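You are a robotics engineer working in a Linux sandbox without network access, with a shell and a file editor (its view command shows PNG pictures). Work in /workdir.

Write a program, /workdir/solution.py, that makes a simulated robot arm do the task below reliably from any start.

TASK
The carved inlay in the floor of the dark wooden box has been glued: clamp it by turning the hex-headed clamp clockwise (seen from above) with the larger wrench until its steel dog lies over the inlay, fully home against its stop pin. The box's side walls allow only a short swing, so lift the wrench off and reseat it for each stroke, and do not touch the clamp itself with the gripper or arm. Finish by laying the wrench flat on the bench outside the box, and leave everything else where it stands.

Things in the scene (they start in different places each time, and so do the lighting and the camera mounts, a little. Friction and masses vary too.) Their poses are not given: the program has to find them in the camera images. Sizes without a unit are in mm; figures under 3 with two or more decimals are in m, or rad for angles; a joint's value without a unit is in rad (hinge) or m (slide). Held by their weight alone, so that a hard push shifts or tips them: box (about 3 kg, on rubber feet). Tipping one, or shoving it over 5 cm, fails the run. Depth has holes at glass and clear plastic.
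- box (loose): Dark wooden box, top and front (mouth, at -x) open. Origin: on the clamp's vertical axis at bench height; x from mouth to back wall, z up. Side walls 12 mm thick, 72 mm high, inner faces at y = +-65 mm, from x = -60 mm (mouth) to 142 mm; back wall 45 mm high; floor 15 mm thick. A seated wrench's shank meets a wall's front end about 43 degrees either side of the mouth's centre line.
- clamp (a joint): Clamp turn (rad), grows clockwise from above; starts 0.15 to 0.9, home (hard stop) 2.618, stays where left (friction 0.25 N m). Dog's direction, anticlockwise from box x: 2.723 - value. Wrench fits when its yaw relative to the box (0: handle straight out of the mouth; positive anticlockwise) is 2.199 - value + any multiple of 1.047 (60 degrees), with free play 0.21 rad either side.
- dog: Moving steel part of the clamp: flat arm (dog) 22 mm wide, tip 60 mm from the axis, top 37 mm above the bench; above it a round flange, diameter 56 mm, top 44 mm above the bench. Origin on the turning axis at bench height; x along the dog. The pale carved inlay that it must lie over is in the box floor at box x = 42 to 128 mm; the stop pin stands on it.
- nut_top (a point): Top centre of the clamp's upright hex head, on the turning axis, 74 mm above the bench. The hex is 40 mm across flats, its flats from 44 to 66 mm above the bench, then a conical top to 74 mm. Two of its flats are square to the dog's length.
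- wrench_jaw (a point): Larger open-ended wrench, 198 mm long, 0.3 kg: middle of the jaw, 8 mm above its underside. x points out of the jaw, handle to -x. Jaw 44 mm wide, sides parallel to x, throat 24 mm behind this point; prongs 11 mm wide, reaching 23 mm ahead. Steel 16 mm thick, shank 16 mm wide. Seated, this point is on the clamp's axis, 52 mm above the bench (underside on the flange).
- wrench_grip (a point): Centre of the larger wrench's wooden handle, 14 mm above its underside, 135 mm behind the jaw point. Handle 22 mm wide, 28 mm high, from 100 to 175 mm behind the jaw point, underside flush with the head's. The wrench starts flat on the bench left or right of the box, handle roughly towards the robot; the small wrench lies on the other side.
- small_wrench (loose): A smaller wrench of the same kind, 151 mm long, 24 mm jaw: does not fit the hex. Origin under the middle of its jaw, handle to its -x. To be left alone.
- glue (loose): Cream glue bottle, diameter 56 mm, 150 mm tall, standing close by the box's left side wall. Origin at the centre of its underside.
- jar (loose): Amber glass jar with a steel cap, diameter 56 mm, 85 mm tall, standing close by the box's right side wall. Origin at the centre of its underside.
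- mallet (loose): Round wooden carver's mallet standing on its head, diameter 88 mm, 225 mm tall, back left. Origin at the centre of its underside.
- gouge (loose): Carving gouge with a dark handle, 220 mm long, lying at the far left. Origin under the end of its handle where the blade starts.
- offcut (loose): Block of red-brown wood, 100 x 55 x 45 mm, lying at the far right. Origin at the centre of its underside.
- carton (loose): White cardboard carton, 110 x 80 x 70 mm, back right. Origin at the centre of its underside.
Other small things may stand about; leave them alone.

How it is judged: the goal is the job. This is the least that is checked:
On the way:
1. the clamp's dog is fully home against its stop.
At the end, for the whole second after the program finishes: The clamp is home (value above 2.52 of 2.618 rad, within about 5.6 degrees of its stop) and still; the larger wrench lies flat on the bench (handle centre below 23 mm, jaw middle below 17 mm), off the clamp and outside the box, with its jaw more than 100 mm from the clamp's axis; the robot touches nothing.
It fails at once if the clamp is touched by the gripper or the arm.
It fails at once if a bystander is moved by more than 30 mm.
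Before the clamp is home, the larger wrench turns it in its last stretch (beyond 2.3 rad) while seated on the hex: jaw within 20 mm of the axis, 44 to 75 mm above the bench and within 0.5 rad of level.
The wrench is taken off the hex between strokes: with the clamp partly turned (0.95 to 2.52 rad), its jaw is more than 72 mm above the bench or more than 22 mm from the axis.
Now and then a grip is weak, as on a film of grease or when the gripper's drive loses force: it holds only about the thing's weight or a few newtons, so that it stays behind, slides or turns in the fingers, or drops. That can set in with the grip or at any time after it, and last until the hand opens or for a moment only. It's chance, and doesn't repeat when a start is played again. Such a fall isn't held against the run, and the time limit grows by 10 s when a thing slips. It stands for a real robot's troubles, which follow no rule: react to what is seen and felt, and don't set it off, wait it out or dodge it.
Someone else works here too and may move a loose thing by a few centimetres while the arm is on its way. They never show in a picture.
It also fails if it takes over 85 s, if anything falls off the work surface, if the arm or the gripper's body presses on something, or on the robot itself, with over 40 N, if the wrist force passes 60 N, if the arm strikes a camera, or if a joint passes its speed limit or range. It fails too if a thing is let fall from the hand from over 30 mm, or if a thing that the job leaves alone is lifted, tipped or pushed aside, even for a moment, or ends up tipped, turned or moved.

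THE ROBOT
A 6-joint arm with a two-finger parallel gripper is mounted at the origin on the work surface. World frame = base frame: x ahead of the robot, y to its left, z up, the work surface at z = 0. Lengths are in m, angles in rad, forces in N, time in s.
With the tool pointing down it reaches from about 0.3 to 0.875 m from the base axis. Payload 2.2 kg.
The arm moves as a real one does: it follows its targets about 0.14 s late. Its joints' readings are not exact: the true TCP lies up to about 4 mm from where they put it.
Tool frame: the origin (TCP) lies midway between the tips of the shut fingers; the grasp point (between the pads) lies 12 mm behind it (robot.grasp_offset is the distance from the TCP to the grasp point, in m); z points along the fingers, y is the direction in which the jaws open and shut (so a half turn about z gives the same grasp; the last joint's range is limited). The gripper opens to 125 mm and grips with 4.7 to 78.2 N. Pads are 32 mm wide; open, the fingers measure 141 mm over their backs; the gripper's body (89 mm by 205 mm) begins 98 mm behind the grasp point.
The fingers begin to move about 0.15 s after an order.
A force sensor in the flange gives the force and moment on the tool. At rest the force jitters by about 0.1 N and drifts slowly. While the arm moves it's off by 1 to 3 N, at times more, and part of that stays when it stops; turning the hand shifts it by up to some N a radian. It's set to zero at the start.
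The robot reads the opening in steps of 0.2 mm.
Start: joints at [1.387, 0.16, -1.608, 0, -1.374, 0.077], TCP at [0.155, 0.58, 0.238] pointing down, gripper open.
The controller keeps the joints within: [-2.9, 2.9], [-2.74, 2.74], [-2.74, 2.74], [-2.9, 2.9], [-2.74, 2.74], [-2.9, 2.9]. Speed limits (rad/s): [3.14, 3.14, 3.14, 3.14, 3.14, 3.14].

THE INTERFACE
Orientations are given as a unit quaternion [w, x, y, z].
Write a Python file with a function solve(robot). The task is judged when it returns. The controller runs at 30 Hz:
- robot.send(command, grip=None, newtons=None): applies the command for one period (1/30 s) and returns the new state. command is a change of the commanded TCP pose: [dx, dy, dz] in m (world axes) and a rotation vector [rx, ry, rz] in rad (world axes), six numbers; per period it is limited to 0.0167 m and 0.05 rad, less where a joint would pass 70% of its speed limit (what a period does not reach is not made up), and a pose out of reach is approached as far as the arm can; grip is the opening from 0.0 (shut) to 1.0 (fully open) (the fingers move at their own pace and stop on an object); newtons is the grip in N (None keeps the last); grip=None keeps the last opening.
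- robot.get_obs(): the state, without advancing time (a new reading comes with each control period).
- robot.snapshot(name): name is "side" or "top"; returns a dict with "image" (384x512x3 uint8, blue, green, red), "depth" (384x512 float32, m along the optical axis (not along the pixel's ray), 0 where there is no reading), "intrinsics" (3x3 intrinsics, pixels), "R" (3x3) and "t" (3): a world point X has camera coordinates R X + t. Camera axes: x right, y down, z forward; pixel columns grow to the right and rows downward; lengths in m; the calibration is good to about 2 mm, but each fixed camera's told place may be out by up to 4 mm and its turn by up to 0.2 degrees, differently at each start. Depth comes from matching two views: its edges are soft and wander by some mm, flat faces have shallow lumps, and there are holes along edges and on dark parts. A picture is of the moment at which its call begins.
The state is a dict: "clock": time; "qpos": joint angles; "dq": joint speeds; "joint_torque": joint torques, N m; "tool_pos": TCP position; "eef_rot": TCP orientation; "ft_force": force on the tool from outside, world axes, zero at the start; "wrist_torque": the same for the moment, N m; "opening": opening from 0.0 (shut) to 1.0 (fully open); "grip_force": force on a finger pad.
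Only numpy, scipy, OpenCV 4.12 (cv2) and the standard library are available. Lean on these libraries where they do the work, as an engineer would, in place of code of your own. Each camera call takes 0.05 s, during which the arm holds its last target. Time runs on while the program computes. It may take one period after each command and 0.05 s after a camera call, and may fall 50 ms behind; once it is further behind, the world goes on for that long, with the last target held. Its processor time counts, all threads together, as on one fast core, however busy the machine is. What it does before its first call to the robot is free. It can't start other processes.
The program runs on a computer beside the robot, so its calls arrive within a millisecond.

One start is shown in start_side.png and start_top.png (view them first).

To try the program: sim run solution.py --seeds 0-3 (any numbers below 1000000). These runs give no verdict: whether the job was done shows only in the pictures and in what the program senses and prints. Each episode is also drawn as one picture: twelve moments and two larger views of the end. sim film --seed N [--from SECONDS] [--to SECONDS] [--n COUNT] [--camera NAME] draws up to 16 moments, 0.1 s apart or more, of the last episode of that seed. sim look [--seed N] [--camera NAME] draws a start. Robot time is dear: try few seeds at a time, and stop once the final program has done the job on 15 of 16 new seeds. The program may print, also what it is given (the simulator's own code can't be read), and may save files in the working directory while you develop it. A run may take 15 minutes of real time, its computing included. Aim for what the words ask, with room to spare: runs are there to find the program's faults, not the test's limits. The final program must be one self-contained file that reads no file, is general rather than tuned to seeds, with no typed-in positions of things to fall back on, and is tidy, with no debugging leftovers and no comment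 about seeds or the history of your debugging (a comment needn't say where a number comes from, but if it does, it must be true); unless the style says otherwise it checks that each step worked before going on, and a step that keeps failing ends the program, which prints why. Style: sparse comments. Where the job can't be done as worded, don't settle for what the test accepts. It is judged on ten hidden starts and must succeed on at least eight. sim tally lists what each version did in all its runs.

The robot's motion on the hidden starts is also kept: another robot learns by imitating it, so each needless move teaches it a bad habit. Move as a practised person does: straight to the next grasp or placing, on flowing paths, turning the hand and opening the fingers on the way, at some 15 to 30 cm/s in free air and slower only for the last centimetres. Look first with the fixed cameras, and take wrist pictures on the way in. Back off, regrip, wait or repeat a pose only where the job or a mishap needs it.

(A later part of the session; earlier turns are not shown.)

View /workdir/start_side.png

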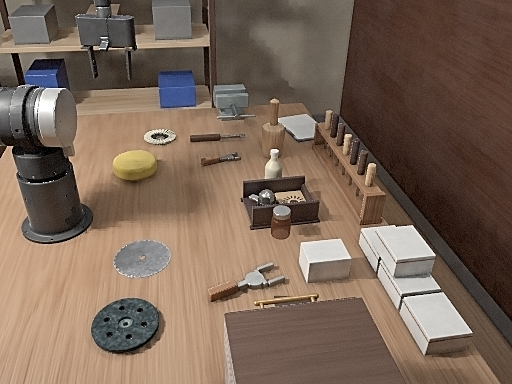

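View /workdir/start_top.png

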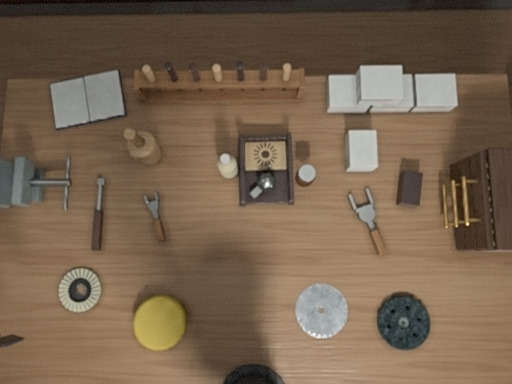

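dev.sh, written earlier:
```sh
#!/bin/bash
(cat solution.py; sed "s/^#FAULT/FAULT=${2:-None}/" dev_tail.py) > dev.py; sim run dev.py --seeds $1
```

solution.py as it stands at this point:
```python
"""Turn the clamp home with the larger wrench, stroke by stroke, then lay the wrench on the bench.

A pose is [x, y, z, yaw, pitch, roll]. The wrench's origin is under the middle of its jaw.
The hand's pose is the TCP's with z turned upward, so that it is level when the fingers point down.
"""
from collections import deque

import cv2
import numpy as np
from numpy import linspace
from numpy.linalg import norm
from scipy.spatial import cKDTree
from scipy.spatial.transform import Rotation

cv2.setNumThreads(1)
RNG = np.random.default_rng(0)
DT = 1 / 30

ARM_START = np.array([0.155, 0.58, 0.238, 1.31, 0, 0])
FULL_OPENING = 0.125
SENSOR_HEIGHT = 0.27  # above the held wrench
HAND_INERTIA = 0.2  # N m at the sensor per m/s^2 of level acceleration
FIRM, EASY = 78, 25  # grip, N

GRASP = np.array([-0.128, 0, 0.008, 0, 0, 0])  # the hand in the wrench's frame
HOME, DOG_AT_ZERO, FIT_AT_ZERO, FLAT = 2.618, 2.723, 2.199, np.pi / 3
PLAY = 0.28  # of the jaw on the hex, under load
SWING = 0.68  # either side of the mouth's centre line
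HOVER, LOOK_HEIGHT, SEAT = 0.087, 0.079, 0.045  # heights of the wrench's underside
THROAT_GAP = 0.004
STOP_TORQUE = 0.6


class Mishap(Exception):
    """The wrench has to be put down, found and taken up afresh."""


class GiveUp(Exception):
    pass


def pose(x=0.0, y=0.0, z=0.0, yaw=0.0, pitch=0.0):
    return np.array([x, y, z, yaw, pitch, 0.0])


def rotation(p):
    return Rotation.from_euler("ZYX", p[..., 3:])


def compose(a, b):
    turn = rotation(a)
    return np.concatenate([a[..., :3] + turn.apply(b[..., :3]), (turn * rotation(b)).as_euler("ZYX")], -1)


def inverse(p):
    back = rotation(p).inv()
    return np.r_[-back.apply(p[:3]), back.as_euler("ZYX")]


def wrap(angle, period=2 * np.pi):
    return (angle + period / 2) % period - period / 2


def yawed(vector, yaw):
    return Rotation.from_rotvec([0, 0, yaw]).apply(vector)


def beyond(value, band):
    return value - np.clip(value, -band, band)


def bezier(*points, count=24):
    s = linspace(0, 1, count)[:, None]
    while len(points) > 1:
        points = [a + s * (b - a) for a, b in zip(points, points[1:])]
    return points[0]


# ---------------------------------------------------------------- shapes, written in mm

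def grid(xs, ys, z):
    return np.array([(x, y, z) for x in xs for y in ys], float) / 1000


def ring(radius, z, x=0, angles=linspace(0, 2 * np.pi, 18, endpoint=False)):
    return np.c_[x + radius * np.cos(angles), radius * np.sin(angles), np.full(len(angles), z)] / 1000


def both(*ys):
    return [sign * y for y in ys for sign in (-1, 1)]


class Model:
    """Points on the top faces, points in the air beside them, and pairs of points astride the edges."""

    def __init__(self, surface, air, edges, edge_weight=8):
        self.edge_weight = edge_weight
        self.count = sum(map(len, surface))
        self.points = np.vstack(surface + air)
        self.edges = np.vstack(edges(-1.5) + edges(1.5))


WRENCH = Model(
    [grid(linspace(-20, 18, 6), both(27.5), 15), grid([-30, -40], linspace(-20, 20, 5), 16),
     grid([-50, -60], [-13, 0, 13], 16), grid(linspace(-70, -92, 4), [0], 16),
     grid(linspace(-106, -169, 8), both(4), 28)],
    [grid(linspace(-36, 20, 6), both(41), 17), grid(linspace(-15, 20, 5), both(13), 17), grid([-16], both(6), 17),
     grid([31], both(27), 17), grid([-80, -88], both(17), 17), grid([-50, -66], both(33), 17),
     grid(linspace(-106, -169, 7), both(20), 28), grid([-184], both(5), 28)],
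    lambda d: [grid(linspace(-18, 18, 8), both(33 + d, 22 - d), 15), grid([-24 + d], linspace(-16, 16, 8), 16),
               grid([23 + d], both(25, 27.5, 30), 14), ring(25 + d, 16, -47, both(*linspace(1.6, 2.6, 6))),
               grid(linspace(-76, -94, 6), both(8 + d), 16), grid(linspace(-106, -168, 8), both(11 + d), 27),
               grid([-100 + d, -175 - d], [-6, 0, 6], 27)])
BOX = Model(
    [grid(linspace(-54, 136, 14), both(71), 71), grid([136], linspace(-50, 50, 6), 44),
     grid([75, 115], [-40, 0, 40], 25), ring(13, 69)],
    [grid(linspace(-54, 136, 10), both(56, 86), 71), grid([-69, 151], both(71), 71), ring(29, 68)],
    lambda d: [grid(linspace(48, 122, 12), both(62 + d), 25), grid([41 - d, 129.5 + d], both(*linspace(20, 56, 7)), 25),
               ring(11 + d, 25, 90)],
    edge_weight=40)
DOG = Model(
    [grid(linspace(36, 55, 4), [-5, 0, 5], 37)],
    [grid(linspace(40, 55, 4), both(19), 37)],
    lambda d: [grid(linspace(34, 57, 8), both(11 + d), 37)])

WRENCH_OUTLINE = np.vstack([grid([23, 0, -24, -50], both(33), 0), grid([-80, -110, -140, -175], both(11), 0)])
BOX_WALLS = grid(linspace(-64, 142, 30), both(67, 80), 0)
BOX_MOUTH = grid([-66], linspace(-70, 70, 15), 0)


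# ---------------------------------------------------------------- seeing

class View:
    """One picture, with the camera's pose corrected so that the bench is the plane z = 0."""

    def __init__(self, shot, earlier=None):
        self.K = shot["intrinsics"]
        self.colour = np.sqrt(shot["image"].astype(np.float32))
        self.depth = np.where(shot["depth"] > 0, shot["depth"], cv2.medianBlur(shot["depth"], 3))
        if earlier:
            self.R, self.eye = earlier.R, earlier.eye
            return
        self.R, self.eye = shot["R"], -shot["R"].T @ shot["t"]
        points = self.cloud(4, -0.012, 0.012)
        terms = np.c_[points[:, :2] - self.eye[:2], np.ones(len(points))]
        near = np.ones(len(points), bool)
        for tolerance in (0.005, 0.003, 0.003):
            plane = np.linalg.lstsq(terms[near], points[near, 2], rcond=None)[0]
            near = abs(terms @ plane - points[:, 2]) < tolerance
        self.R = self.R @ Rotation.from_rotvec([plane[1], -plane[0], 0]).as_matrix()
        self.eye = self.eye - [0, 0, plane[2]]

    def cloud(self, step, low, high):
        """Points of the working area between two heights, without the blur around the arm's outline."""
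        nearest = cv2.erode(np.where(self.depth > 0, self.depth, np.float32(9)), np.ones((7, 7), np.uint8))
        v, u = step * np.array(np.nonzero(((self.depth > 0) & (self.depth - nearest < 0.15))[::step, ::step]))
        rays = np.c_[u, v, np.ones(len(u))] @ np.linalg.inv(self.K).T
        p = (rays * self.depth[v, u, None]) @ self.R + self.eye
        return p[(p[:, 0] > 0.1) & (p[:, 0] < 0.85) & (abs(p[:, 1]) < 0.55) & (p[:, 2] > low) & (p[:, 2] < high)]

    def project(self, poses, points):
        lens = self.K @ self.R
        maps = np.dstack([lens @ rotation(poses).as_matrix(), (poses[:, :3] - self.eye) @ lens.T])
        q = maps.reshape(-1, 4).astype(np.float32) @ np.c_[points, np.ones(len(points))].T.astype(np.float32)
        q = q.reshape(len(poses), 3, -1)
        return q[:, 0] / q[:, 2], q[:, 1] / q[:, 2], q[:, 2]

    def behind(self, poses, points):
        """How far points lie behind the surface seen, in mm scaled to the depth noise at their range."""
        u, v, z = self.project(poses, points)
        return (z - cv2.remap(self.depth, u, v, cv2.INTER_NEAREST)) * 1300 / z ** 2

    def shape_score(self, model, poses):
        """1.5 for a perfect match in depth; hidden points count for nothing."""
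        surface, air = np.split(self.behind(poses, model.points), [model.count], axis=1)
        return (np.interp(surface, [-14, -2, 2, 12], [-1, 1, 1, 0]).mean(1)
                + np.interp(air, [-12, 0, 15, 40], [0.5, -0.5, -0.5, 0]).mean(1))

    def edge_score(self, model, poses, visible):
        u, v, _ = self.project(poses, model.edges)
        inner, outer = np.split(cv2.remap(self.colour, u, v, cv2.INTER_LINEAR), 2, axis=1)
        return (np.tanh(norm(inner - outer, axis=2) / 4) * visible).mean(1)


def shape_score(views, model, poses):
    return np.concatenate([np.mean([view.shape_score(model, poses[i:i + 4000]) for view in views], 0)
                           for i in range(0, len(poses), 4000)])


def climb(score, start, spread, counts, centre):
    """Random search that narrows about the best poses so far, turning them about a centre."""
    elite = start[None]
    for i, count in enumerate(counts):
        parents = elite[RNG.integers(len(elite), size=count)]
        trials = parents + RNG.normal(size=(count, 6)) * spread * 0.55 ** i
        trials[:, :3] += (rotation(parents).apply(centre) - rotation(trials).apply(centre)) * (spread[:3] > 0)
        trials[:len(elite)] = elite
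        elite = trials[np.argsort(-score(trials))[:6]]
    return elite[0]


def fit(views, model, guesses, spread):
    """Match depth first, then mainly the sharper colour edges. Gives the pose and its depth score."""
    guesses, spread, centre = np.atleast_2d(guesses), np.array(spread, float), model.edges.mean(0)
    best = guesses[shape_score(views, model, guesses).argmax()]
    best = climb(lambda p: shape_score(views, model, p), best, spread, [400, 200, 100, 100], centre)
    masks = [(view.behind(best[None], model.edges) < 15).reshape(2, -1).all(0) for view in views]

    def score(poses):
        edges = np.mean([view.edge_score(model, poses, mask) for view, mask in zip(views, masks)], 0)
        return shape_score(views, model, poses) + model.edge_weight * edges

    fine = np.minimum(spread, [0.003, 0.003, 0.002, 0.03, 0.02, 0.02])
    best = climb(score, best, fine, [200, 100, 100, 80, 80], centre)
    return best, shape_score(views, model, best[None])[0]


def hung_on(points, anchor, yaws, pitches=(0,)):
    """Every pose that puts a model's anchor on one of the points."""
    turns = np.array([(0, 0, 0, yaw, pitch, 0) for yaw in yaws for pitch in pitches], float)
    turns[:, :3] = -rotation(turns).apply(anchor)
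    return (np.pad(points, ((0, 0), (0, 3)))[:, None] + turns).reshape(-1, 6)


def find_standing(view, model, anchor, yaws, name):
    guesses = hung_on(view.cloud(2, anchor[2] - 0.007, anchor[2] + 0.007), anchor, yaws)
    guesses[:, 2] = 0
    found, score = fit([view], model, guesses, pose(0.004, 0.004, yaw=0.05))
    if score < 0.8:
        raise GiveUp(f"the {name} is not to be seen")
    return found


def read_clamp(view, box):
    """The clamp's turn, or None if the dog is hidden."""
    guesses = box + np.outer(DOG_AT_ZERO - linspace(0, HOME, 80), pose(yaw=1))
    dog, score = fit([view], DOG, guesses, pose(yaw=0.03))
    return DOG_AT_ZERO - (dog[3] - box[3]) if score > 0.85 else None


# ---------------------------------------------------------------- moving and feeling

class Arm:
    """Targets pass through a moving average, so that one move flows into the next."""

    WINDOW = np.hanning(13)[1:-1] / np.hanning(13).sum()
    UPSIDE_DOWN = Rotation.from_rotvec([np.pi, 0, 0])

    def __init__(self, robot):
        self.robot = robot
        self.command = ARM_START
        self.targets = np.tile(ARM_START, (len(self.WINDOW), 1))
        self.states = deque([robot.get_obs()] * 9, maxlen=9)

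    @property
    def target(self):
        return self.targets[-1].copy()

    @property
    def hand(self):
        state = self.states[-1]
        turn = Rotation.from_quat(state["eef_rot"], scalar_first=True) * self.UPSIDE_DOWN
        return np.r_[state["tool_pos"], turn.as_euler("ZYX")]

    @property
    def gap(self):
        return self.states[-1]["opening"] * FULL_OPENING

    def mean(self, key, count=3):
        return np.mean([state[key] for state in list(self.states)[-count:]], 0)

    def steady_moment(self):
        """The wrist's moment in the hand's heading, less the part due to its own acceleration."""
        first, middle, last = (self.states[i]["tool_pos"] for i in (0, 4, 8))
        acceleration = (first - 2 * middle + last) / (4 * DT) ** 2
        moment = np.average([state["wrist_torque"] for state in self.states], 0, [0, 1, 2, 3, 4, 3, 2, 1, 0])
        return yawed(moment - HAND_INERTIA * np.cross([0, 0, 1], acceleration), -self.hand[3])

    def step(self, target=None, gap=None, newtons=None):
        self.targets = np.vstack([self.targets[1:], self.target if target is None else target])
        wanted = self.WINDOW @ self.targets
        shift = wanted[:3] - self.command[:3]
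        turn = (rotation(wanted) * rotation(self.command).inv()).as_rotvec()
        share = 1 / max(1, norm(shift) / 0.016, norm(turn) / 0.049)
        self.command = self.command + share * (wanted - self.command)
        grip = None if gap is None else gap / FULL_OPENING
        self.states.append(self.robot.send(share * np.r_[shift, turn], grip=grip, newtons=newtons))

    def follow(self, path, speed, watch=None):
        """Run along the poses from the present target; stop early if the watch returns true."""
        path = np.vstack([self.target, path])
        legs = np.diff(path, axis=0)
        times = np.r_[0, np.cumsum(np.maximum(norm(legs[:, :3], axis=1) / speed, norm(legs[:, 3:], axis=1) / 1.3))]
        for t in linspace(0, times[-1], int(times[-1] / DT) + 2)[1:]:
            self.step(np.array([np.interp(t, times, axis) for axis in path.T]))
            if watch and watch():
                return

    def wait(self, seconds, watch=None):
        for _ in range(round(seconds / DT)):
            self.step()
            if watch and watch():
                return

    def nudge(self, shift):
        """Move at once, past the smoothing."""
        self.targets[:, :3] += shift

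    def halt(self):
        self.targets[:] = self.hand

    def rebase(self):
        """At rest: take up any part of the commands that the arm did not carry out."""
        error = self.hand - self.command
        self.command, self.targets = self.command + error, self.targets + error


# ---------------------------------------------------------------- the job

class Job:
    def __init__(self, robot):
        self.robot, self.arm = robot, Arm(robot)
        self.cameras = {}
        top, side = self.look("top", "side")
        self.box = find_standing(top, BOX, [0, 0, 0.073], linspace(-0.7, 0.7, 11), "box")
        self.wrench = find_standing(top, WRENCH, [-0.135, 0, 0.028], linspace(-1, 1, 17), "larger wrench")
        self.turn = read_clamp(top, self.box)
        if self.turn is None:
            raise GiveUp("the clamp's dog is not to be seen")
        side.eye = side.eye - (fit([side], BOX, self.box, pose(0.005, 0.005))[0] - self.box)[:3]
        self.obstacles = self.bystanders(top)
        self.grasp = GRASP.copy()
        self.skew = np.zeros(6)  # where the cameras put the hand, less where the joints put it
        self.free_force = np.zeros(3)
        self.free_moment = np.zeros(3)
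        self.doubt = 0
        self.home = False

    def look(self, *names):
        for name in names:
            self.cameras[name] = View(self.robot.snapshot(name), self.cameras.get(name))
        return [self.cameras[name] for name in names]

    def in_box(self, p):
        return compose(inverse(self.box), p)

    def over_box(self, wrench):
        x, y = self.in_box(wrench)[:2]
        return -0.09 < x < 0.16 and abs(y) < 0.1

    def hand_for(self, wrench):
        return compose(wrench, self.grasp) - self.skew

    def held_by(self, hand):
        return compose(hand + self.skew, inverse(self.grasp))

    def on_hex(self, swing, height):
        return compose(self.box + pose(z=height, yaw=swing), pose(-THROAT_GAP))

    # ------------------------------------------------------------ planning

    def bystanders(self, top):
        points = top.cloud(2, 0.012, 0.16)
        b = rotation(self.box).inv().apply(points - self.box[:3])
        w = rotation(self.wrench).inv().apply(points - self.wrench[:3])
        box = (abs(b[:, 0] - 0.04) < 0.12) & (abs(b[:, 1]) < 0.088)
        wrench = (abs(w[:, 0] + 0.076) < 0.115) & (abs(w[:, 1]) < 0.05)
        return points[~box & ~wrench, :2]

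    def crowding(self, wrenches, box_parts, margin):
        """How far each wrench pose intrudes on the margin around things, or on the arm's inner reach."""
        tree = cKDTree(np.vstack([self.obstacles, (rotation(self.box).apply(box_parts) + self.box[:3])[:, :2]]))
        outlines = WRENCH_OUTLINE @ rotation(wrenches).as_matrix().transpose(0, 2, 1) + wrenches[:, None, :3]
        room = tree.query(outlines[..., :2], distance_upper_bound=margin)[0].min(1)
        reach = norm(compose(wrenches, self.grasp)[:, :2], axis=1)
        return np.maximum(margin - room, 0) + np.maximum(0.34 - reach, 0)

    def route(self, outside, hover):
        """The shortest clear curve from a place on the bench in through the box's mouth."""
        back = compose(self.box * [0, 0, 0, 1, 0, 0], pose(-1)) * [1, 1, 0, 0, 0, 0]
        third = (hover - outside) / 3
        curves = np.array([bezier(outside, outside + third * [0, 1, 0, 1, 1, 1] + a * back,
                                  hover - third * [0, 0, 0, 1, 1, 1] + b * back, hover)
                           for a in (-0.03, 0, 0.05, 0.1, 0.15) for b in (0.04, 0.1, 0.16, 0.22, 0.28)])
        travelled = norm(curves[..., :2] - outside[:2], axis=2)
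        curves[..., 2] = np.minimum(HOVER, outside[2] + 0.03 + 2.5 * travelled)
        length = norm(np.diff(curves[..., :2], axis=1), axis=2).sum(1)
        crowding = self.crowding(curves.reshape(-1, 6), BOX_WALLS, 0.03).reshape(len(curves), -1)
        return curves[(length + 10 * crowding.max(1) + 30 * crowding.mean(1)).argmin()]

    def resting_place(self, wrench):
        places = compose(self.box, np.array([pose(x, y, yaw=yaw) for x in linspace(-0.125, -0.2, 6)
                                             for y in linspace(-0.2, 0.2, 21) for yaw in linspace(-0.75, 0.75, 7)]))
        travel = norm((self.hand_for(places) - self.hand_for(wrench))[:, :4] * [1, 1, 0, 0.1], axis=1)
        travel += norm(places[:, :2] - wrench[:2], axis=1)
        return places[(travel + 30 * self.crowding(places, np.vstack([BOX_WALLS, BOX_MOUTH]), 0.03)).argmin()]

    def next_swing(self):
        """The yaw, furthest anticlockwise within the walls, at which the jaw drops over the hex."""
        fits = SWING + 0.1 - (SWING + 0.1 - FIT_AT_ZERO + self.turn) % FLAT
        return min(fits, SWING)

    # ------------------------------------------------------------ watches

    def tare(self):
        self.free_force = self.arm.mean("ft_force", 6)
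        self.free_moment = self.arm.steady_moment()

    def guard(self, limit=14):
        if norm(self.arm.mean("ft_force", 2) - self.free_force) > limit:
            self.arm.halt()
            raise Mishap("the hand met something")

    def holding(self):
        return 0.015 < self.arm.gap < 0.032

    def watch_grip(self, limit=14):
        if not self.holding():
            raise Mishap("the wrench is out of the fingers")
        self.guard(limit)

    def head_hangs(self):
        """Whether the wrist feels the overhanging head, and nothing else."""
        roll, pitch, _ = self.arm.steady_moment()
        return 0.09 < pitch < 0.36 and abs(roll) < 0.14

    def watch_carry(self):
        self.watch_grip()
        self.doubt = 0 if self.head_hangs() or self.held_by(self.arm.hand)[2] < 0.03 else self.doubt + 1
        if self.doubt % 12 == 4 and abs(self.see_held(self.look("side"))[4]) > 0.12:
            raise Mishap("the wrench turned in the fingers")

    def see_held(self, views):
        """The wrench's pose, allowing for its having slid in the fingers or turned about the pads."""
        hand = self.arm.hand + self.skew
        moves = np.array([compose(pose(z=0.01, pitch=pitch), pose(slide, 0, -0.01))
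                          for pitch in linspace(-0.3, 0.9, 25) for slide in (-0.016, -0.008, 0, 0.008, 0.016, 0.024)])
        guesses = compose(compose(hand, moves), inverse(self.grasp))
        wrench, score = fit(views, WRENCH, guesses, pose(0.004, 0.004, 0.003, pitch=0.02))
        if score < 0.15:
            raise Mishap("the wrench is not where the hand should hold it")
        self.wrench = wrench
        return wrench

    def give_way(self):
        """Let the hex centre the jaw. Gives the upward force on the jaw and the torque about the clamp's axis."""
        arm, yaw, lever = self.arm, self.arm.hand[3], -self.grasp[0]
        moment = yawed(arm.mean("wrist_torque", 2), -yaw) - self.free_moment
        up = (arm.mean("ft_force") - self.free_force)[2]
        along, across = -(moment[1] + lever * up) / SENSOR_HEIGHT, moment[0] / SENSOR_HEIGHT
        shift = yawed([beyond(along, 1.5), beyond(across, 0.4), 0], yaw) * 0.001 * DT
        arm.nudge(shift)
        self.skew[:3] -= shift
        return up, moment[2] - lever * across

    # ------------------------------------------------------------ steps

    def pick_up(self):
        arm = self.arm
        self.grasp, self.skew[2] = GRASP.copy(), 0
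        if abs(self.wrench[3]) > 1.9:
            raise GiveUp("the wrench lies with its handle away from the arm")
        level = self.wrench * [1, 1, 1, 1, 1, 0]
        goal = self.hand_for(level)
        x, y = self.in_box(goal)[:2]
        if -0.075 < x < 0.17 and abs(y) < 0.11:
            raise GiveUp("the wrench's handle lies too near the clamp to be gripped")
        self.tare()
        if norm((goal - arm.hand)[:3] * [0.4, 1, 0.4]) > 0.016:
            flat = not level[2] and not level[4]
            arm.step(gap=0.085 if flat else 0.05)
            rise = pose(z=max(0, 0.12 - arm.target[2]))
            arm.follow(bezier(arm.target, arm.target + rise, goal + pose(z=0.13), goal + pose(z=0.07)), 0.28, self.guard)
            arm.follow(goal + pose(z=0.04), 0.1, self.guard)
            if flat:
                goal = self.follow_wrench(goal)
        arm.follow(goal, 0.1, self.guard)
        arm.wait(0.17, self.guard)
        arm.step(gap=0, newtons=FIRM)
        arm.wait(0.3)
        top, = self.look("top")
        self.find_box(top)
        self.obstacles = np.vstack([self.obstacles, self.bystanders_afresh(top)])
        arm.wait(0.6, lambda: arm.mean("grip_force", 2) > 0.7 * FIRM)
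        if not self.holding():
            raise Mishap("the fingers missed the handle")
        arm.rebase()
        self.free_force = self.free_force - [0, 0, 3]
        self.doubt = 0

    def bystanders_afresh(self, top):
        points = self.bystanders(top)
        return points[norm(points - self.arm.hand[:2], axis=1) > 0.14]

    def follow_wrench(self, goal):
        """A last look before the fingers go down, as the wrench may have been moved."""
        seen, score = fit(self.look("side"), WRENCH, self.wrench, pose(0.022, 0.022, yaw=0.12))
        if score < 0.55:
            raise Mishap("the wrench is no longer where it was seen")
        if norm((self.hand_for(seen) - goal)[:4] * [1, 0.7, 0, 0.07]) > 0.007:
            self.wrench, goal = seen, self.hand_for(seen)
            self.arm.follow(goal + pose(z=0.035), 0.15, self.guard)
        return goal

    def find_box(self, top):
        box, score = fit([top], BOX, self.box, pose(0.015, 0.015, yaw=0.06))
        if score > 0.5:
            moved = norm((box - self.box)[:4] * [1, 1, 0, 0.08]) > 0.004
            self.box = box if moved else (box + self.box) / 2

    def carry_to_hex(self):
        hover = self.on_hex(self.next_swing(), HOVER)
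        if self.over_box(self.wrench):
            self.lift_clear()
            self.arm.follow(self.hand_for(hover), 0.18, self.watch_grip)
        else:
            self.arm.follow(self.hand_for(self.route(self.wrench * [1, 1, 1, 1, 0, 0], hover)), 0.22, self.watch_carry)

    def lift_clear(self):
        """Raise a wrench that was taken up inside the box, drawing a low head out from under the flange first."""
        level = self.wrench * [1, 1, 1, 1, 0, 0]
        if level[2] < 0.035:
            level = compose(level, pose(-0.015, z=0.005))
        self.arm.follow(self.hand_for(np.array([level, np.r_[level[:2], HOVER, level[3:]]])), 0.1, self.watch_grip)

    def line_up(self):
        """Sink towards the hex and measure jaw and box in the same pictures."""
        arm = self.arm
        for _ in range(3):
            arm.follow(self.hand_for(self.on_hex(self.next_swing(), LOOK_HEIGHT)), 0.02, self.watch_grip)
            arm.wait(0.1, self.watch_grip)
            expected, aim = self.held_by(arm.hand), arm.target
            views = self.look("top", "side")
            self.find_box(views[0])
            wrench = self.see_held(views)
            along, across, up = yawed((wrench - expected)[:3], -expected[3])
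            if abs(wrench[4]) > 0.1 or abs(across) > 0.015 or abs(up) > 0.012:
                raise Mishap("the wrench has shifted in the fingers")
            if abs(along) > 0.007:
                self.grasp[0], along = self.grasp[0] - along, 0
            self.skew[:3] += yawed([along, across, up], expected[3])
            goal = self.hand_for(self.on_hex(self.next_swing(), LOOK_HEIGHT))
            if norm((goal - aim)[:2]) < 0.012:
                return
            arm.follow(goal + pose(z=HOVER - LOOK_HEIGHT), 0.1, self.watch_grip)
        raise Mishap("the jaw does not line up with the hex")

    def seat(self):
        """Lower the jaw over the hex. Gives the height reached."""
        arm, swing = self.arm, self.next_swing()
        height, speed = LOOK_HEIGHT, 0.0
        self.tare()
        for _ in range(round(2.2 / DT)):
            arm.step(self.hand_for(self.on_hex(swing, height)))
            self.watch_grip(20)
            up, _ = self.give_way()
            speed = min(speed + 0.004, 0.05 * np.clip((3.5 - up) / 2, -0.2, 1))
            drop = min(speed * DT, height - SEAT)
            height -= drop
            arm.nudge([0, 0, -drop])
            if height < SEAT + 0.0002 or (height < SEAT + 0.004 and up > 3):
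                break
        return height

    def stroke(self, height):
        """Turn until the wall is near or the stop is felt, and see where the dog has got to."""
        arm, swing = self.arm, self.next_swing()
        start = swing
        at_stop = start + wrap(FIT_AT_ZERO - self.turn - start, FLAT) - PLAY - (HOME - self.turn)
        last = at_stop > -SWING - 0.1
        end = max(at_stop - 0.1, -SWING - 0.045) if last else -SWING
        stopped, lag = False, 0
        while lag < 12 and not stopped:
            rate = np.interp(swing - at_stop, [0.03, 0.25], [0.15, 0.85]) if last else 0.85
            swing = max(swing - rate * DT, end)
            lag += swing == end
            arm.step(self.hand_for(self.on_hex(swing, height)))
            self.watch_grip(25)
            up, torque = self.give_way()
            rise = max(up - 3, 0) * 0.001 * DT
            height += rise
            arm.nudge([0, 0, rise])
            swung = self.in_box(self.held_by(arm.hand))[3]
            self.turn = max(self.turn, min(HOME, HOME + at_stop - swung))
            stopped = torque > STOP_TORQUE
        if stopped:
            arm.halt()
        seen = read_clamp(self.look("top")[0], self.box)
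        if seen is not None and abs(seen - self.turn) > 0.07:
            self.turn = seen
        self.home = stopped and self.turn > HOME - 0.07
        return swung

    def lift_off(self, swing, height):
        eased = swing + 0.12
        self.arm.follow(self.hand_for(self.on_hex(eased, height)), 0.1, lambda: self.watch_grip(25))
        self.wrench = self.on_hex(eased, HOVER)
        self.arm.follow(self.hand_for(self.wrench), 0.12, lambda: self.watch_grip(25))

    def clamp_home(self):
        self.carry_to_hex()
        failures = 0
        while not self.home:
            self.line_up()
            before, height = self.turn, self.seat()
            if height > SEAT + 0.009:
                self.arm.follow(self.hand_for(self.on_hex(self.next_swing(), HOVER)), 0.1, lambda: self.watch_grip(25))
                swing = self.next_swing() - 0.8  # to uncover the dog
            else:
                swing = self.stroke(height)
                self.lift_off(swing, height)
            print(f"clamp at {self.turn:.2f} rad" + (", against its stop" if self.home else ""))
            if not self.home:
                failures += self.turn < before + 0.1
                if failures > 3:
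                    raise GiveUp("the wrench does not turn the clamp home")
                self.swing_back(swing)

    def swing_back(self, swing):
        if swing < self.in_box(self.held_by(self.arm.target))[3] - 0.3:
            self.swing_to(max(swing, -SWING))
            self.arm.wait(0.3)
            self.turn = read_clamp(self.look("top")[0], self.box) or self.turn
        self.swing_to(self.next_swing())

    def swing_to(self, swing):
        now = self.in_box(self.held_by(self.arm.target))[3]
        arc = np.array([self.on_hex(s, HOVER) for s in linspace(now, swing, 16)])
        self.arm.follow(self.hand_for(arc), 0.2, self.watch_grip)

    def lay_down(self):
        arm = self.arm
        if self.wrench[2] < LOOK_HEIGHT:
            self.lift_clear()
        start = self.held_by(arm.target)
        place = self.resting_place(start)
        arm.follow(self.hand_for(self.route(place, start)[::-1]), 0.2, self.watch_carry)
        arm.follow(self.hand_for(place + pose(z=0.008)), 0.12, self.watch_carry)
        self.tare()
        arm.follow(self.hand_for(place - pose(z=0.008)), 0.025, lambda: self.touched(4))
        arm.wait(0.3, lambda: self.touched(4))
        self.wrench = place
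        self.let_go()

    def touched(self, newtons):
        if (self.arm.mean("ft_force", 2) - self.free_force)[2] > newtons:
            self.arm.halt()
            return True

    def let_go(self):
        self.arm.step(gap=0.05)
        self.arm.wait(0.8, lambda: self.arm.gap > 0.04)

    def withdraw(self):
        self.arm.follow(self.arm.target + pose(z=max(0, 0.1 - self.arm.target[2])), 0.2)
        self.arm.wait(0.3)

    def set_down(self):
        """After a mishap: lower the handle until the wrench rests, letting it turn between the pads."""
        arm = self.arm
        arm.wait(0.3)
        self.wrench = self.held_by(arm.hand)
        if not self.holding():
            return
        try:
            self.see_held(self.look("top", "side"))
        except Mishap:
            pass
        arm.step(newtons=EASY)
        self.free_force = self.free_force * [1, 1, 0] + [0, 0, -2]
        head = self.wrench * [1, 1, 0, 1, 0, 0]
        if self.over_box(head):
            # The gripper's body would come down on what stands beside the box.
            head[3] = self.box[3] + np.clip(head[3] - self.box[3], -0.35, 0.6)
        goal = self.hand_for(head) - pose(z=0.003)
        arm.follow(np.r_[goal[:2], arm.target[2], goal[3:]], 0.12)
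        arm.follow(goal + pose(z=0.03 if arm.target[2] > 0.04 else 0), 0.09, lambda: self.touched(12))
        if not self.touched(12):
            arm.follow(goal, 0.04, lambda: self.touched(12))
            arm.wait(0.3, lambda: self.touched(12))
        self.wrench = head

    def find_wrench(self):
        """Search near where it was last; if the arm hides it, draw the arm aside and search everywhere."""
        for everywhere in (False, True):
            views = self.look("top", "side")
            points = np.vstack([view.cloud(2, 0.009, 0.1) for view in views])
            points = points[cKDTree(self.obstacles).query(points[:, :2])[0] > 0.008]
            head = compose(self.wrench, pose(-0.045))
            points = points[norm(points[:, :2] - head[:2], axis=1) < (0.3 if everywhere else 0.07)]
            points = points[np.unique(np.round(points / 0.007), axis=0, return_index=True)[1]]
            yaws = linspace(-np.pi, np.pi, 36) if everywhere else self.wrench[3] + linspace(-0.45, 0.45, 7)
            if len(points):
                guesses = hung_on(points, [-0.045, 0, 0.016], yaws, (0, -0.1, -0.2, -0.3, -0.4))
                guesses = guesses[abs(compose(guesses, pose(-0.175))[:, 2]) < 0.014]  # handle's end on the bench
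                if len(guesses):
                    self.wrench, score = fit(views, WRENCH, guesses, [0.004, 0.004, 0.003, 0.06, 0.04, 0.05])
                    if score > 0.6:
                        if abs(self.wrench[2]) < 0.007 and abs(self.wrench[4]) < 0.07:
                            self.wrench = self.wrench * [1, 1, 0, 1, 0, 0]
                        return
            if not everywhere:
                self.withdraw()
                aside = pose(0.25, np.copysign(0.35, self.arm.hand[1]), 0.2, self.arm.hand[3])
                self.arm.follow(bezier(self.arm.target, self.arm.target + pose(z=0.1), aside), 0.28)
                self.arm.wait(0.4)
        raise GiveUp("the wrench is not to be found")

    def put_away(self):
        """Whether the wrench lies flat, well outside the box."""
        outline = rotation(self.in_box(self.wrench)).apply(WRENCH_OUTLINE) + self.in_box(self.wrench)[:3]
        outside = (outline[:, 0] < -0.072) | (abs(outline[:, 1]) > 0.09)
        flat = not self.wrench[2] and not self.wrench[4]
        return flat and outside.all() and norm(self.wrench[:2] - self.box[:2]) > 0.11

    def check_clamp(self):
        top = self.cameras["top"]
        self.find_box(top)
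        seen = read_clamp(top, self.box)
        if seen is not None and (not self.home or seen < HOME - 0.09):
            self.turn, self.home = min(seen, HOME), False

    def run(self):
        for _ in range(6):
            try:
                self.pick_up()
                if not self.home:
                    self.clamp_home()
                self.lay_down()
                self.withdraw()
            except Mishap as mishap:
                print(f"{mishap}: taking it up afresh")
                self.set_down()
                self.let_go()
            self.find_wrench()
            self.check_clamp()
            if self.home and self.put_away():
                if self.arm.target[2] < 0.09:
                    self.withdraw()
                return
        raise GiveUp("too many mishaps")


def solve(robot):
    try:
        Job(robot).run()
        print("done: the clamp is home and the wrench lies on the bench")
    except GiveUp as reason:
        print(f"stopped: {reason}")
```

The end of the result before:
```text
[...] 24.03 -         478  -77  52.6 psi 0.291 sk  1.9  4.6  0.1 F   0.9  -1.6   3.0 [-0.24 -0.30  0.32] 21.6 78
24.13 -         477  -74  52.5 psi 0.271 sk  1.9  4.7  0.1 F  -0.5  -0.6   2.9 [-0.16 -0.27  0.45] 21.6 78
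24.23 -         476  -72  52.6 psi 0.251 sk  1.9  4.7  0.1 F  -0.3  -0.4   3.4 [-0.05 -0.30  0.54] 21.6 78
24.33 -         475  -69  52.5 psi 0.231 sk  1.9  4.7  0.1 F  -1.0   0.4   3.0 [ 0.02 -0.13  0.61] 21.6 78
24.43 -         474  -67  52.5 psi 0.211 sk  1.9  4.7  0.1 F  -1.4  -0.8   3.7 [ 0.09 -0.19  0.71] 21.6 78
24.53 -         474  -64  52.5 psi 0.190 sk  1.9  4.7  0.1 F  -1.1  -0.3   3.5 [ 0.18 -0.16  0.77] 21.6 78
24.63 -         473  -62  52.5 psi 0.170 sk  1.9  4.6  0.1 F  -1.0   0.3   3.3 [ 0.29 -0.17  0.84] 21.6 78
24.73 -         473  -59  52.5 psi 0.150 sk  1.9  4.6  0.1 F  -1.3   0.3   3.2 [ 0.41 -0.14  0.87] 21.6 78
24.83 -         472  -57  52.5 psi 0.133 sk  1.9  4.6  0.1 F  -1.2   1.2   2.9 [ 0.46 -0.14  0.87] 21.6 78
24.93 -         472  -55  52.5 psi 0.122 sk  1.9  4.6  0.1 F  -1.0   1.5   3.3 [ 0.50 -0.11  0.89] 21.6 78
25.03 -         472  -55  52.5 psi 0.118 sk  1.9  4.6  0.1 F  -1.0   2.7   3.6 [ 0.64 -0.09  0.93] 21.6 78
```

```bash
cd /workdir; cat > t5.py <<'E'
from solution import *
import pickle,glob
for f in glob.glob('data/log_*'):
    L=pickle.load(open(f,'rb'));A=[];M=[]
    for i in range(8,len(L)):
        if L[i]['tag'] in('carry_to_hex','swing_back') and L[i-8]['tool_pos'][2]>.08 and L[i]['clock']-L[i-8]['clock']<.28:
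            S=L[i-8:i+1];yaw=(Rotation.from_quat(S[4]['eef_rot'],scalar_first=True)*Arm.UPSIDE_DOWN).as_euler('ZYX')[0]
            a=(S[0]['tool_pos']-2*S[4]['tool_pos']+S[8]['tool_pos'])/(4*DT)**2
            A.append(yawed(np.cross([0,0,1],a),-yaw));M.append(yawed(np.average([s['wrist_torque'] for s in S],0,[0,1,2,3,4,3,2,1,0]),-yaw))
    A=np.array(A);M=np.array(M)
    for k in(0,1):
        c=np.polyfit(A[:,k],M[:,k],1);r=M[:,k]-np.polyval(c,A[:,k]);print(c,r.std(),r.min(),r.max(),M[:,k].std())
E
python3 t5.py
python3 - <<'E'
s=open('solution.py').read()
def rep(a,b):
    global s
    assert a in s,a
    s=s.replace(a,b)
def method(name,new):
    global s
    a=s.index('    def %s(self'%name);b=s.index('\n    def ',a+5)
    h=s.find('\n    # ---',a)
    if 0<h<b:b=h
    s=s[:a]+new.lstrip('\n')+s[b:]
rep("PLAY = 0.28 ","PLAY = 0.3 ")
rep("0.087, 0.079, 0.045","0.087, 0.079, 0.046")
rep("STOP_TORQUE = 0.6","STOP_TORQUE = 0.47\nSNUG = 0.13  # how far past the stop the wrench may be wound to feel it")
rep("SENSOR_HEIGHT = 0.27","SENSOR_HEIGHT = 0.26")
rep("    return best, shape_score(views, model, best[None])[0]","    return best, max(view.shape_score(model, best[None])[0] for view in views)")
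rep("Gives the pose and its depth score.","Gives the pose and the best view's depth score.")
rep("if score < 0.15:","if score < 0.3:")
rep("min(fits, SWING)","min(fits, SWING - 0.01)")
rep("beyond(along, 1.5), beyond(across, 0.4), 0], yaw) * 0.001","0.5 * beyond(along, 1.5), beyond(across, 0.4), 0], yaw) * 0.0025")
rep("0.09 < pitch < 0.36 and abs(roll) < 0.14","0.07 < pitch < 0.32 and abs(roll) < 0.13")
rep("        if norm((goal - arm.hand)[:3] * [0.4, 1, 0.4]) > 0.016:","        if norm(compose(inverse(goal), arm.hand)[:3] * [0.3, 1, 0.3]) > 0.012:")
rep("        self.doubt = 0\n\n    def bystanders_afresh","        self.doubt, self.lined_up = 0, False\n\n    def bystanders_afresh")
rep("        self.home = False\n\n    def look","        self.lined_up = self.home = False\n\n    def look")
rep("            self.skew[:3] += yawed([along, across, up], expected[3])\n","""            trust = 0.5 if self.lined_up else 1
            self.skew[:3] += yawed([trust * along, trust * across, beyond(up, 0.004)], expected[3])
            self.lined_up = True
""")
rep("speed + 0.004, 0.05 * np.clip((3.5 - up) / 2, -0.2, 1)","speed + 0.008, 0.055 * np.clip((3.5 - up) / 2, -0.2, 1)")
method('stroke','''
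    def stroke(self, height):
        """Turn until the wall is near or the stop is felt, and see where the dog has got to."""
        arm, swing = self.arm, self.next_swing()
        at_stop = swing + wrap(FIT_AT_ZERO - self.turn - swing, FLAT) - PLAY - (HOME - self.turn)
        last = at_stop - SNUG > -SWING
        end = at_stop - SNUG if last else -SWING
        torques, lag, stopped = deque([0.0] * 3, maxlen=3), 0, False
        while lag < 10 and not stopped:
            rate = np.interp(swing - at_stop, [-0.03, 0.15], [0.25, 0.9]) if last else 0.9
            swing = max(swing - rate * DT, end)
            lag += swing == end
            arm.step(self.hand_for(self.on_hex(swing, height)))
            self.watch_grip(25)
            up, torque = self.give_way()
            rise = max(up - 3, 0) * 0.001 * DT
            height += rise
            arm.nudge([0, 0, rise])
            torques.append(torque)
            stopped = np.mean(torques) > STOP_TORQUE
            swung = self.in_box(self.held_by(arm.hand))[3]
            self.turn = max(self.turn, min(HOME, HOME + at_stop - swung))
        if stopped:
            arm.halt()
        seen = read_clamp(self.look("top")[0], self.box)
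        if seen is not None and abs(seen - self.turn) > 0.06:
            self.turn = min(seen, HOME)
        self.home = last and self.turn > HOME - 0.02
        return swung
''')
rep("eased = swing + 0.12","eased = swing + (0.22 if self.home else 0.15)")
method('lay_down','''
    def lay_down(self):
        arm = self.arm
        if self.wrench[2] < LOOK_HEIGHT:
            self.lift_clear()
        start = self.held_by(arm.target)
        place = self.resting_place(start)
        arm.follow(self.hand_for(self.route(place, start)[::-1]), 0.2, self.watch_carry)
        arm.follow(self.hand_for(place + pose(z=0.007)), 0.12, self.watch_carry)
        self.settle_on(self.hand_for(place), 0.03, 8)
        self.wrench = place
        self.let_go()

    def settle_on(self, goal, speed, newtons):
        """Sink to the goal, or until something bears the hand."""
        def borne():
            return (self.arm.mean("ft_force", 2) - self.free_force)[2] > newtons

        self.arm.follow(goal, speed, borne)
        self.arm.wait(0 if borne() else 0.25, borne)
        if borne():
            self.arm.halt()
''')
a=s.index('    def touched');s=s[:a]+s[s.index('    def let_go'):]
a=s.index('        arm.follow(np.r_[goal[:2], arm.target[2], goal[3:]], 0.12)');b=s.index('        self.wrench = head')
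s=s[:a]+'''        near = min(arm.target[2], 0.036 if self.over_box(head) else 0.018)
        arm.follow(np.r_[goal[:2], arm.target[2], goal[3:]], 0.12)
        arm.follow(np.r_[goal[:2], near, goal[3:]], 0.09, lambda: self.borne(12))
        self.settle_on(goal, 0.02, 9)
'''+s[b:]
method('settle_on','''
    def settle_on(self, goal, speed, newtons):
        """Sink to the goal, or until something bears the hand."""
        if not self.borne(newtons):
            self.arm.follow(goal, speed, lambda: self.borne(newtons))
            self.arm.wait(0.25, lambda: self.borne(newtons))
        if self.borne(newtons):
            self.arm.halt()

    def borne(self, newtons):
        return (self.arm.mean("ft_force", 2) - self.free_force)[2] > newtons
''')
method('find_wrench','''
    def find_wrench(self):
        """Search near where it was last; if the arm hides it, draw the arm aside and search everywhere."""
        views = self.look("top", "side")
        if self.arm.hand[2] < 0.04:
            found = self.spot_wrench(views, self.between_fingers(), 0.4)
        else:
            found = self.spot_wrench(views, self.lying_near(views, 0.07, linspace(-0.45, 0.45, 7)), 0.75)
        if not found:
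            self.withdraw()
            aside = pose(0.25, np.copysign(0.35, self.arm.hand[1]), 0.2, self.arm.hand[3])
            self.arm.follow(bezier(self.arm.target, self.arm.target + pose(z=0.1), aside), 0.28)
            self.arm.wait(0.4)
            views = self.look("top")
            if not self.spot_wrench(views, self.lying_near(views, 0.3, linspace(-np.pi, np.pi, 42)), 0.7):
                raise GiveUp("the wrench is not to be found")

    def between_fingers(self):
        hand = (self.arm.hand + self.skew) * [1, 1, 0, 1, 0, 0]
        ends = compose(hand, np.array([pose(x, pitch=pitch) for x in linspace(-0.07, -0.01, 16)
                                       for pitch in linspace(0, -0.45, 19)]))
        return compose(ends, pose(0.175))

    def lying_near(self, views, radius, turns):
        """Poses with the head on something seen near its last place and the handle's end on the bench."""
        points = np.vstack([view.cloud(2, 0.009, 0.1) for view in views])
        points = points[norm(points[:, :2] - compose(self.wrench, pose(-0.045))[:2], axis=1) < radius]
        points = points[cKDTree(self.obstacles).query(points[:, :2])[0] > 0.008]
        points = points[np.unique(np.round(points / 0.006), axis=0, return_index=True)[1]]
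        guesses = hung_on(points, [-0.045, 0, 0.016], self.wrench[3] + turns, linspace(0, -0.45, 7))
        return guesses[abs(guesses[:, 2] + 0.175 * np.sin(guesses[:, 4])) < 0.008]

    def spot_wrench(self, views, guesses, needed):
        if not len(guesses):
            return False
        wrench, score = fit(views, WRENCH, guesses, [0.004, 0.004, 0.003, 0.04, 0.03, 0.04])
        if score < needed:
            return False
        wrench[3] = wrap(wrench[3])
        flat = abs(wrench[2]) < 0.008 and abs(wrench[4]) < 0.07
        self.wrench = wrench * [1, 1, 0, 1, 0, 0] if flat else wrench
        return True
''')
rep('''        if seen is not None and (not self.home or seen < HOME - 0.09):''','''        if seen is not None and (not self.home or seen < HOME - 0.07):''')
open('solution.py','w').write(s)
E
```

```text
[ 0.23365817 -0.06049964] 0.005438290167761878 -0.01302885438410406 0.015360282386676756 0.058823615803520204
[0.25115587 0.1682926 ] 0.011625464122979967 -0.024312674158098263 0.021431953478539628 0.051128421891834336
```

```bash
cd /workdir; sed -i 's/HAND_INERTIA = 0.2 /HAND_INERTIA = 0.24 /;s/0.07 < pitch < 0.32 and abs(roll) < 0.13/0.07 < pitch < 0.3 and abs(roll) < 0.15/' solution.py; rm data/log* data/shots*; ./dev.sh 0-3 None 50 | grep -v -E "find_box|__init__"
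```

```text
seed 0: ran (22.15 s, 0.12 s of it while the program computed)
  peaks (forces smoothed over 0.04 s; joint_speed as a share of its limit): {'wrist_N': 8.15, 'joint_speed': 0.51}
  printed:
       0.00 find_standing  B [641.7, -25.6, 0.0, -242.5, 0.0, 0.0] 1.34 
       0.00 find_standing  W [597.5, 310.0, 0.0, 31.5, 0.0, 0.0] 1.30 
       0.00 read_clamp     D [641.7, -25.6, 0.0, 1714.4, 0.0, 0.0] 1.43 v=0.766
       2.17 follow_wrench  W [594.3, 307.9, 0.0, 51.3, 0.0, 0.0] 0.87 
       3.87 see_held       W [594.1, 301.5, 53.9, 35.9, 1.2, 1.6] 0.73 
       4.32 see_held       W [577.5, 226.7, 82.8, 55.2, -19.4, 1.5] 0.89 
       4.77 see_held       W [546.1, 157.5, 83.5, 79.0, 2.1, 1.7] 0.51 
       5.22 see_held       W [534.1, 67.5, 82.5, 104.3, -42.4, 1.3] 0.79 
       5.67 see_held       W [568.5, 1.8, 85.0, 127.8, 10.0, 0.7] 0.64 
       6.25 see_held       W [631.6, -24.6, 79.4, 143.8, 2.6, 1.0] 0.85 
       8.55 read_clamp     D [642.1, -25.2, 0.0, 927.1, 0.0, 0.0] 0.93 v=1.550
    clamp at 1.50 rad
       10.70 see_held       W [640.6, -28.3, 81.6, 421.2, -6.7, 0.6] 0.77 
       13.30 read_clamp     D [642.3, -24.9, 0.0, -74.0, 0.0, 0.0] 1.07 v=2.548
    clamp at 2.54 rad
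       15.38 see_held       W [638.1, -28.3, 80.7, 415.5, -5.1, 0.9] 0.80 
       17.12 read_clamp     D [642.1, -24.8, 0.0, -152.7, 0.0, 0.0] 1.18 v=2.627
    clamp at 2.62 rad, against its stop
       18.20 see_held       W [622.8, -24.5, 85.8, 259.5, -11.0, -2.5] 0.80 
       18.52 see_held       W [573.2, -9.2, 85.9, 285.5, -6.1, -1.1] 0.69 
       18.83 see_held       W [521.0, 4.4, 81.7, 350.1, 1.7, -1.1] 0.82 
       19.05 see_held       W [513.4, 16.7, 58.6, 436.7, -7.5, -3.4] 0.86 
       20.70 spot_wrench    W [510.9, 25.6, -1.2, 500.0, 5.0, 27.6] 1.10 
       20.70 read_clamp     D [642.3, -24.9, 0.0, -149.3, 0.0, 0.0] 1.14 v=2.623
    done: the clamp is home and the wrench lies on the bench
    phases pick_up@0.0 carry_to_hex@3.3 line_up@5.8 seat@6.2 stroke@7.0 lift_off@8.6 swing_back@9.2 line_up@10.2 seat@10.7 stroke@11.5 lift_off@13.3 swing_back@14.0 line_up@14.9 seat@15.4 stroke@16.2 lift_off@17.1 lay_down@17.8 withdraw@19.9
    log 6417
seed 1: ran (33.68 s, 0.25 s of it while the program computed)
  peaks (forces smoothed over 0.04 s; joint_speed as a share of its limit): {'wrist_N': 17.85, 'joint_speed': 0.51}
  printed:
       0.00 find_standing  B [630.8, 51.8, 0.0, 224.3, 0.0, 0.0] 1.14 
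       0.00 find_standing  W [535.0, -287.0, 0.0, 33.3, 0.0, 0.0] 1.40 
       0.00 read_clamp     D [630.8, 51.8, 0.0, 2562.6, 0.0, 0.0] 1.38 v=0.385
       3.88 follow_wrench  W [535.8, -286.3, 0.0, 44.1, 0.0, 0.0] 0.84 
       7.54 see_held       W [627.4, 50.7, 70.1, 886.5, 69.1, 1.3] 0.58 
    the wrench has shifted in the fingers: taking it up afresh
       7.94 see_held       W [627.4, 51.1, 68.0, 887.6, 58.8, -1.5] 0.52 
       9.88 spot_wrench    W [631.8, 60.0, 27.4, 902.6, -141.9, -7.6] 0.24 
       12.74 spot_wrench    W [625.5, 44.6, 43.9, 803.2, -250.1, -3.7] 1.17 
       12.74 read_clamp     D [630.8, 52.4, 0.0, 2562.4, 0.0, 0.0] 1.31 v=0.377
       17.32 see_held       W [624.4, 54.6, 80.8, 885.9, -7.3, 6.8] 0.64 
       20.15 read_clamp     D [630.8, 52.3, 0.0, 1406.6, 0.0, 0.0] 1.06 v=1.531
    clamp at 1.49 rad
       22.27 see_held       W [628.7, 51.2, 82.8, 883.9, -14.9, 4.0] 0.62 
       24.87 read_clamp     D [630.8, 52.3, 0.0, 397.9, 0.0, 0.0] 1.10 v=2.540
    clamp at 2.54 rad
       26.98 see_held       W [627.4, 50.4, 83.4, 883.0, -15.0, 4.8] 0.75 
       28.78 read_clamp     D [630.8, 52.3, 0.0, 321.6, 0.0, 0.0] 1.11 v=2.616
    clamp at 2.62 rad, against its stop
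       29.67 see_held       W [628.6, 50.1, 68.8, 719.7, -28.8, 4.0] 0.59 
       32.28 spot_wrench    W [490.0, 38.7, -1.3, 987.2, 26.0, -20.0] 1.01 
       32.28 read_clamp     D [630.8, 51.8, 0.0, 332.1, 0.0, 0.0] 1.26 v=2.613
    done: the clamp is home and the wrench lies on the bench
    phases pick_up@0.0 carry_to_hex@5.0 line_up@7.0 set_down@7.5 let_go@9.6 find_wrench@9.9 pick_up@12.7 carry_to_hex@15.9 line_up@16.8 seat@17.3 stroke@18.4 lift_off@20.1 swing_back@20.8 line_up@21.7 seat@22.3 stroke@23.1 lift_off@24.9 swing_back@25.6 line_up@26.4 seat@27.0 stroke@27.9 lift_off@28.8 lay_down@29.5 withdraw@31.5
    log 6307
seed 2: ran (23.57 s, 0.06 s of it while the program computed)
  peaks (forces smoothed over 0.04 s; joint_speed as a share of its limit): {'wrist_N': 7.61, 'joint_speed': 0.52}; upsets: ['wrench was moved 19 mm at 3.6 s']
  printed:
       0.00 find_standing  B [617.7, -21.3, 0.0, -201.3, 0.0, 0.0] 1.18 
       0.00 find_standing  W [579.5, -300.0, 0.0, -185.9, 0.0, 0.0] 1.37 
       0.00 read_clamp     D [617.7, -21.3, 0.0, 1900.9, 0.0, 0.0] 1.35 v=0.621
       3.86 follow_wrench  W [596.4, -309.3, 0.0, -177.3, 0.0, 0.0] 1.01 
       7.76 see_held       W [610.1, -20.4, 78.3, 324.0, -3.6, 1.3] 0.56 
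       10.26 read_clamp     D [617.8, -21.3, 0.0, 991.1, 0.0, 0.0] 1.08 v=1.531
    clamp at 1.50 rad
       12.41 see_held       W [615.5, -23.4, 78.0, 464.1, 5.1, 1.9] 0.77 
       15.01 read_clamp     D [617.8, -21.3, 0.0, -31.1, 0.0, 0.0] 1.11 v=2.552
    clamp at 2.54 rad
       17.09 see_held       W [612.8, -23.2, 79.5, 461.4, 3.2, 2.2] 0.73 
       18.79 read_clamp     D [617.9, -21.2, 0.0, -86.3, 0.0, 0.0] 1.24 v=2.605
    clamp at 2.62 rad, against its stop
       22.18 spot_wrench    W [484.7, 24.2, 0.1, 533.0, -20.6, 41.1] 1.17 
       22.18 read_clamp     D [618.0, -21.3, 0.0, -85.7, 0.0, 0.0] 1.14 v=2.606
    done: the clamp is home and the wrench lies on the bench
    phases pick_up@0.0 carry_to_hex@5.1 line_up@7.3 seat@7.8 stroke@8.6 lift_off@10.3 swing_back@10.9 line_up@11.9 seat@12.4 stroke@13.2 lift_off@15.0 swing_back@15.7 line_up@16.6 seat@17.1 stroke@17.9 lift_off@18.8 lay_down@19.5 withdraw@21.4
    log 6177
seed 3: ran (26.12 s, 0.07 s of it while the program computed)
  peaks (forces smoothed over 0.04 s; joint_speed as a share of its limit): {'wrist_N': 5.45, 'joint_speed': 0.52}; upsets: ['wrench was moved 25 mm at 1.5 s']
  printed:
       0.00 find_standing  B [604.8, -30.3, 0.0, 52.8, 0.0, 0.0] 1.13 
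       0.00 find_standing  W [563.0, 304.3, 0.0, 183.8, 0.0, 0.0] 1.45 
       0.00 read_clamp     D [604.8, -30.3, 0.0, 2507.0, 0.0, 0.0] 1.42 v=0.269
       2.17 follow_wrench  W [550.6, 321.1, 0.0, 202.5, 0.0, 0.0] 1.05 
       6.20 see_held       W [600.8, -25.7, 79.4, -113.7, -27.4, 0.2] 0.56 
       7.90 read_clamp     D [605.1, -28.8, 0.0, 508.7, 0.0, 0.0] 0.34 v=2.252
    clamp at 0.46 rad
       10.02 see_held       W [599.8, -30.0, 82.8, 703.1, -11.8, 1.1] 0.63 
       12.62 read_clamp     D [605.0, -29.3, 0.0, 1280.5, 0.0, 0.0] 1.13 v=1.486
    clamp at 1.49 rad
       14.73 see_held       W [601.9, -29.8, 81.6, 711.5, -1.5, 0.8] 0.55 
       17.33 read_clamp     D [605.0, -29.6, 0.0, 277.1, 0.0, 0.0] 1.22 v=2.493
    clamp at 2.54 rad
       19.45 see_held       W [603.2, -27.3, 80.8, 714.2, -6.0, 0.8] 0.53 
       21.25 read_clamp     D [605.0, -29.7, 0.0, 195.5, 0.0, 0.0] 1.19 v=2.575
    clamp at 2.62 rad, against its stop
       22.17 see_held       W [600.3, -28.4, 72.5, 533.9, -16.1, -1.4] 0.72 
       24.72 spot_wrench    W [462.8, -17.6, -1.1, 800.1, -4.1, 9.4] 1.01 
       24.72 read_clamp     D [605.0, -29.9, 0.0, 188.8, 0.0, 0.0] 1.17 v=2.584
    done: the clamp is home and the wrench lies on the bench
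    phases pick_up@0.0 carry_to_hex@3.4 line_up@5.7 seat@6.2 stroke@7.0 lift_off@7.9 swing_back@8.6 line_up@9.5 seat@10.0 stroke@10.8 lift_off@12.6 swing_back@13.3 line_up@14.2 seat@14.7 stroke@15.5 lift_off@17.3 swing_back@18.0 line_up@18.9 seat@19.4 stroke@20.2 lift_off@21.2 lay_down@22.0 withdraw@23.9
    log 6047
seed 0 drawn, picture: /workdir/pics/film_24_0.png
seed 1 drawn, picture: /workdir/pics/film_24_1.png
seed 2 drawn, picture: /workdir/pics/film_24_2.png
seed 3 drawn, picture: /workdir/pics/film_24_3.png
4 run
```

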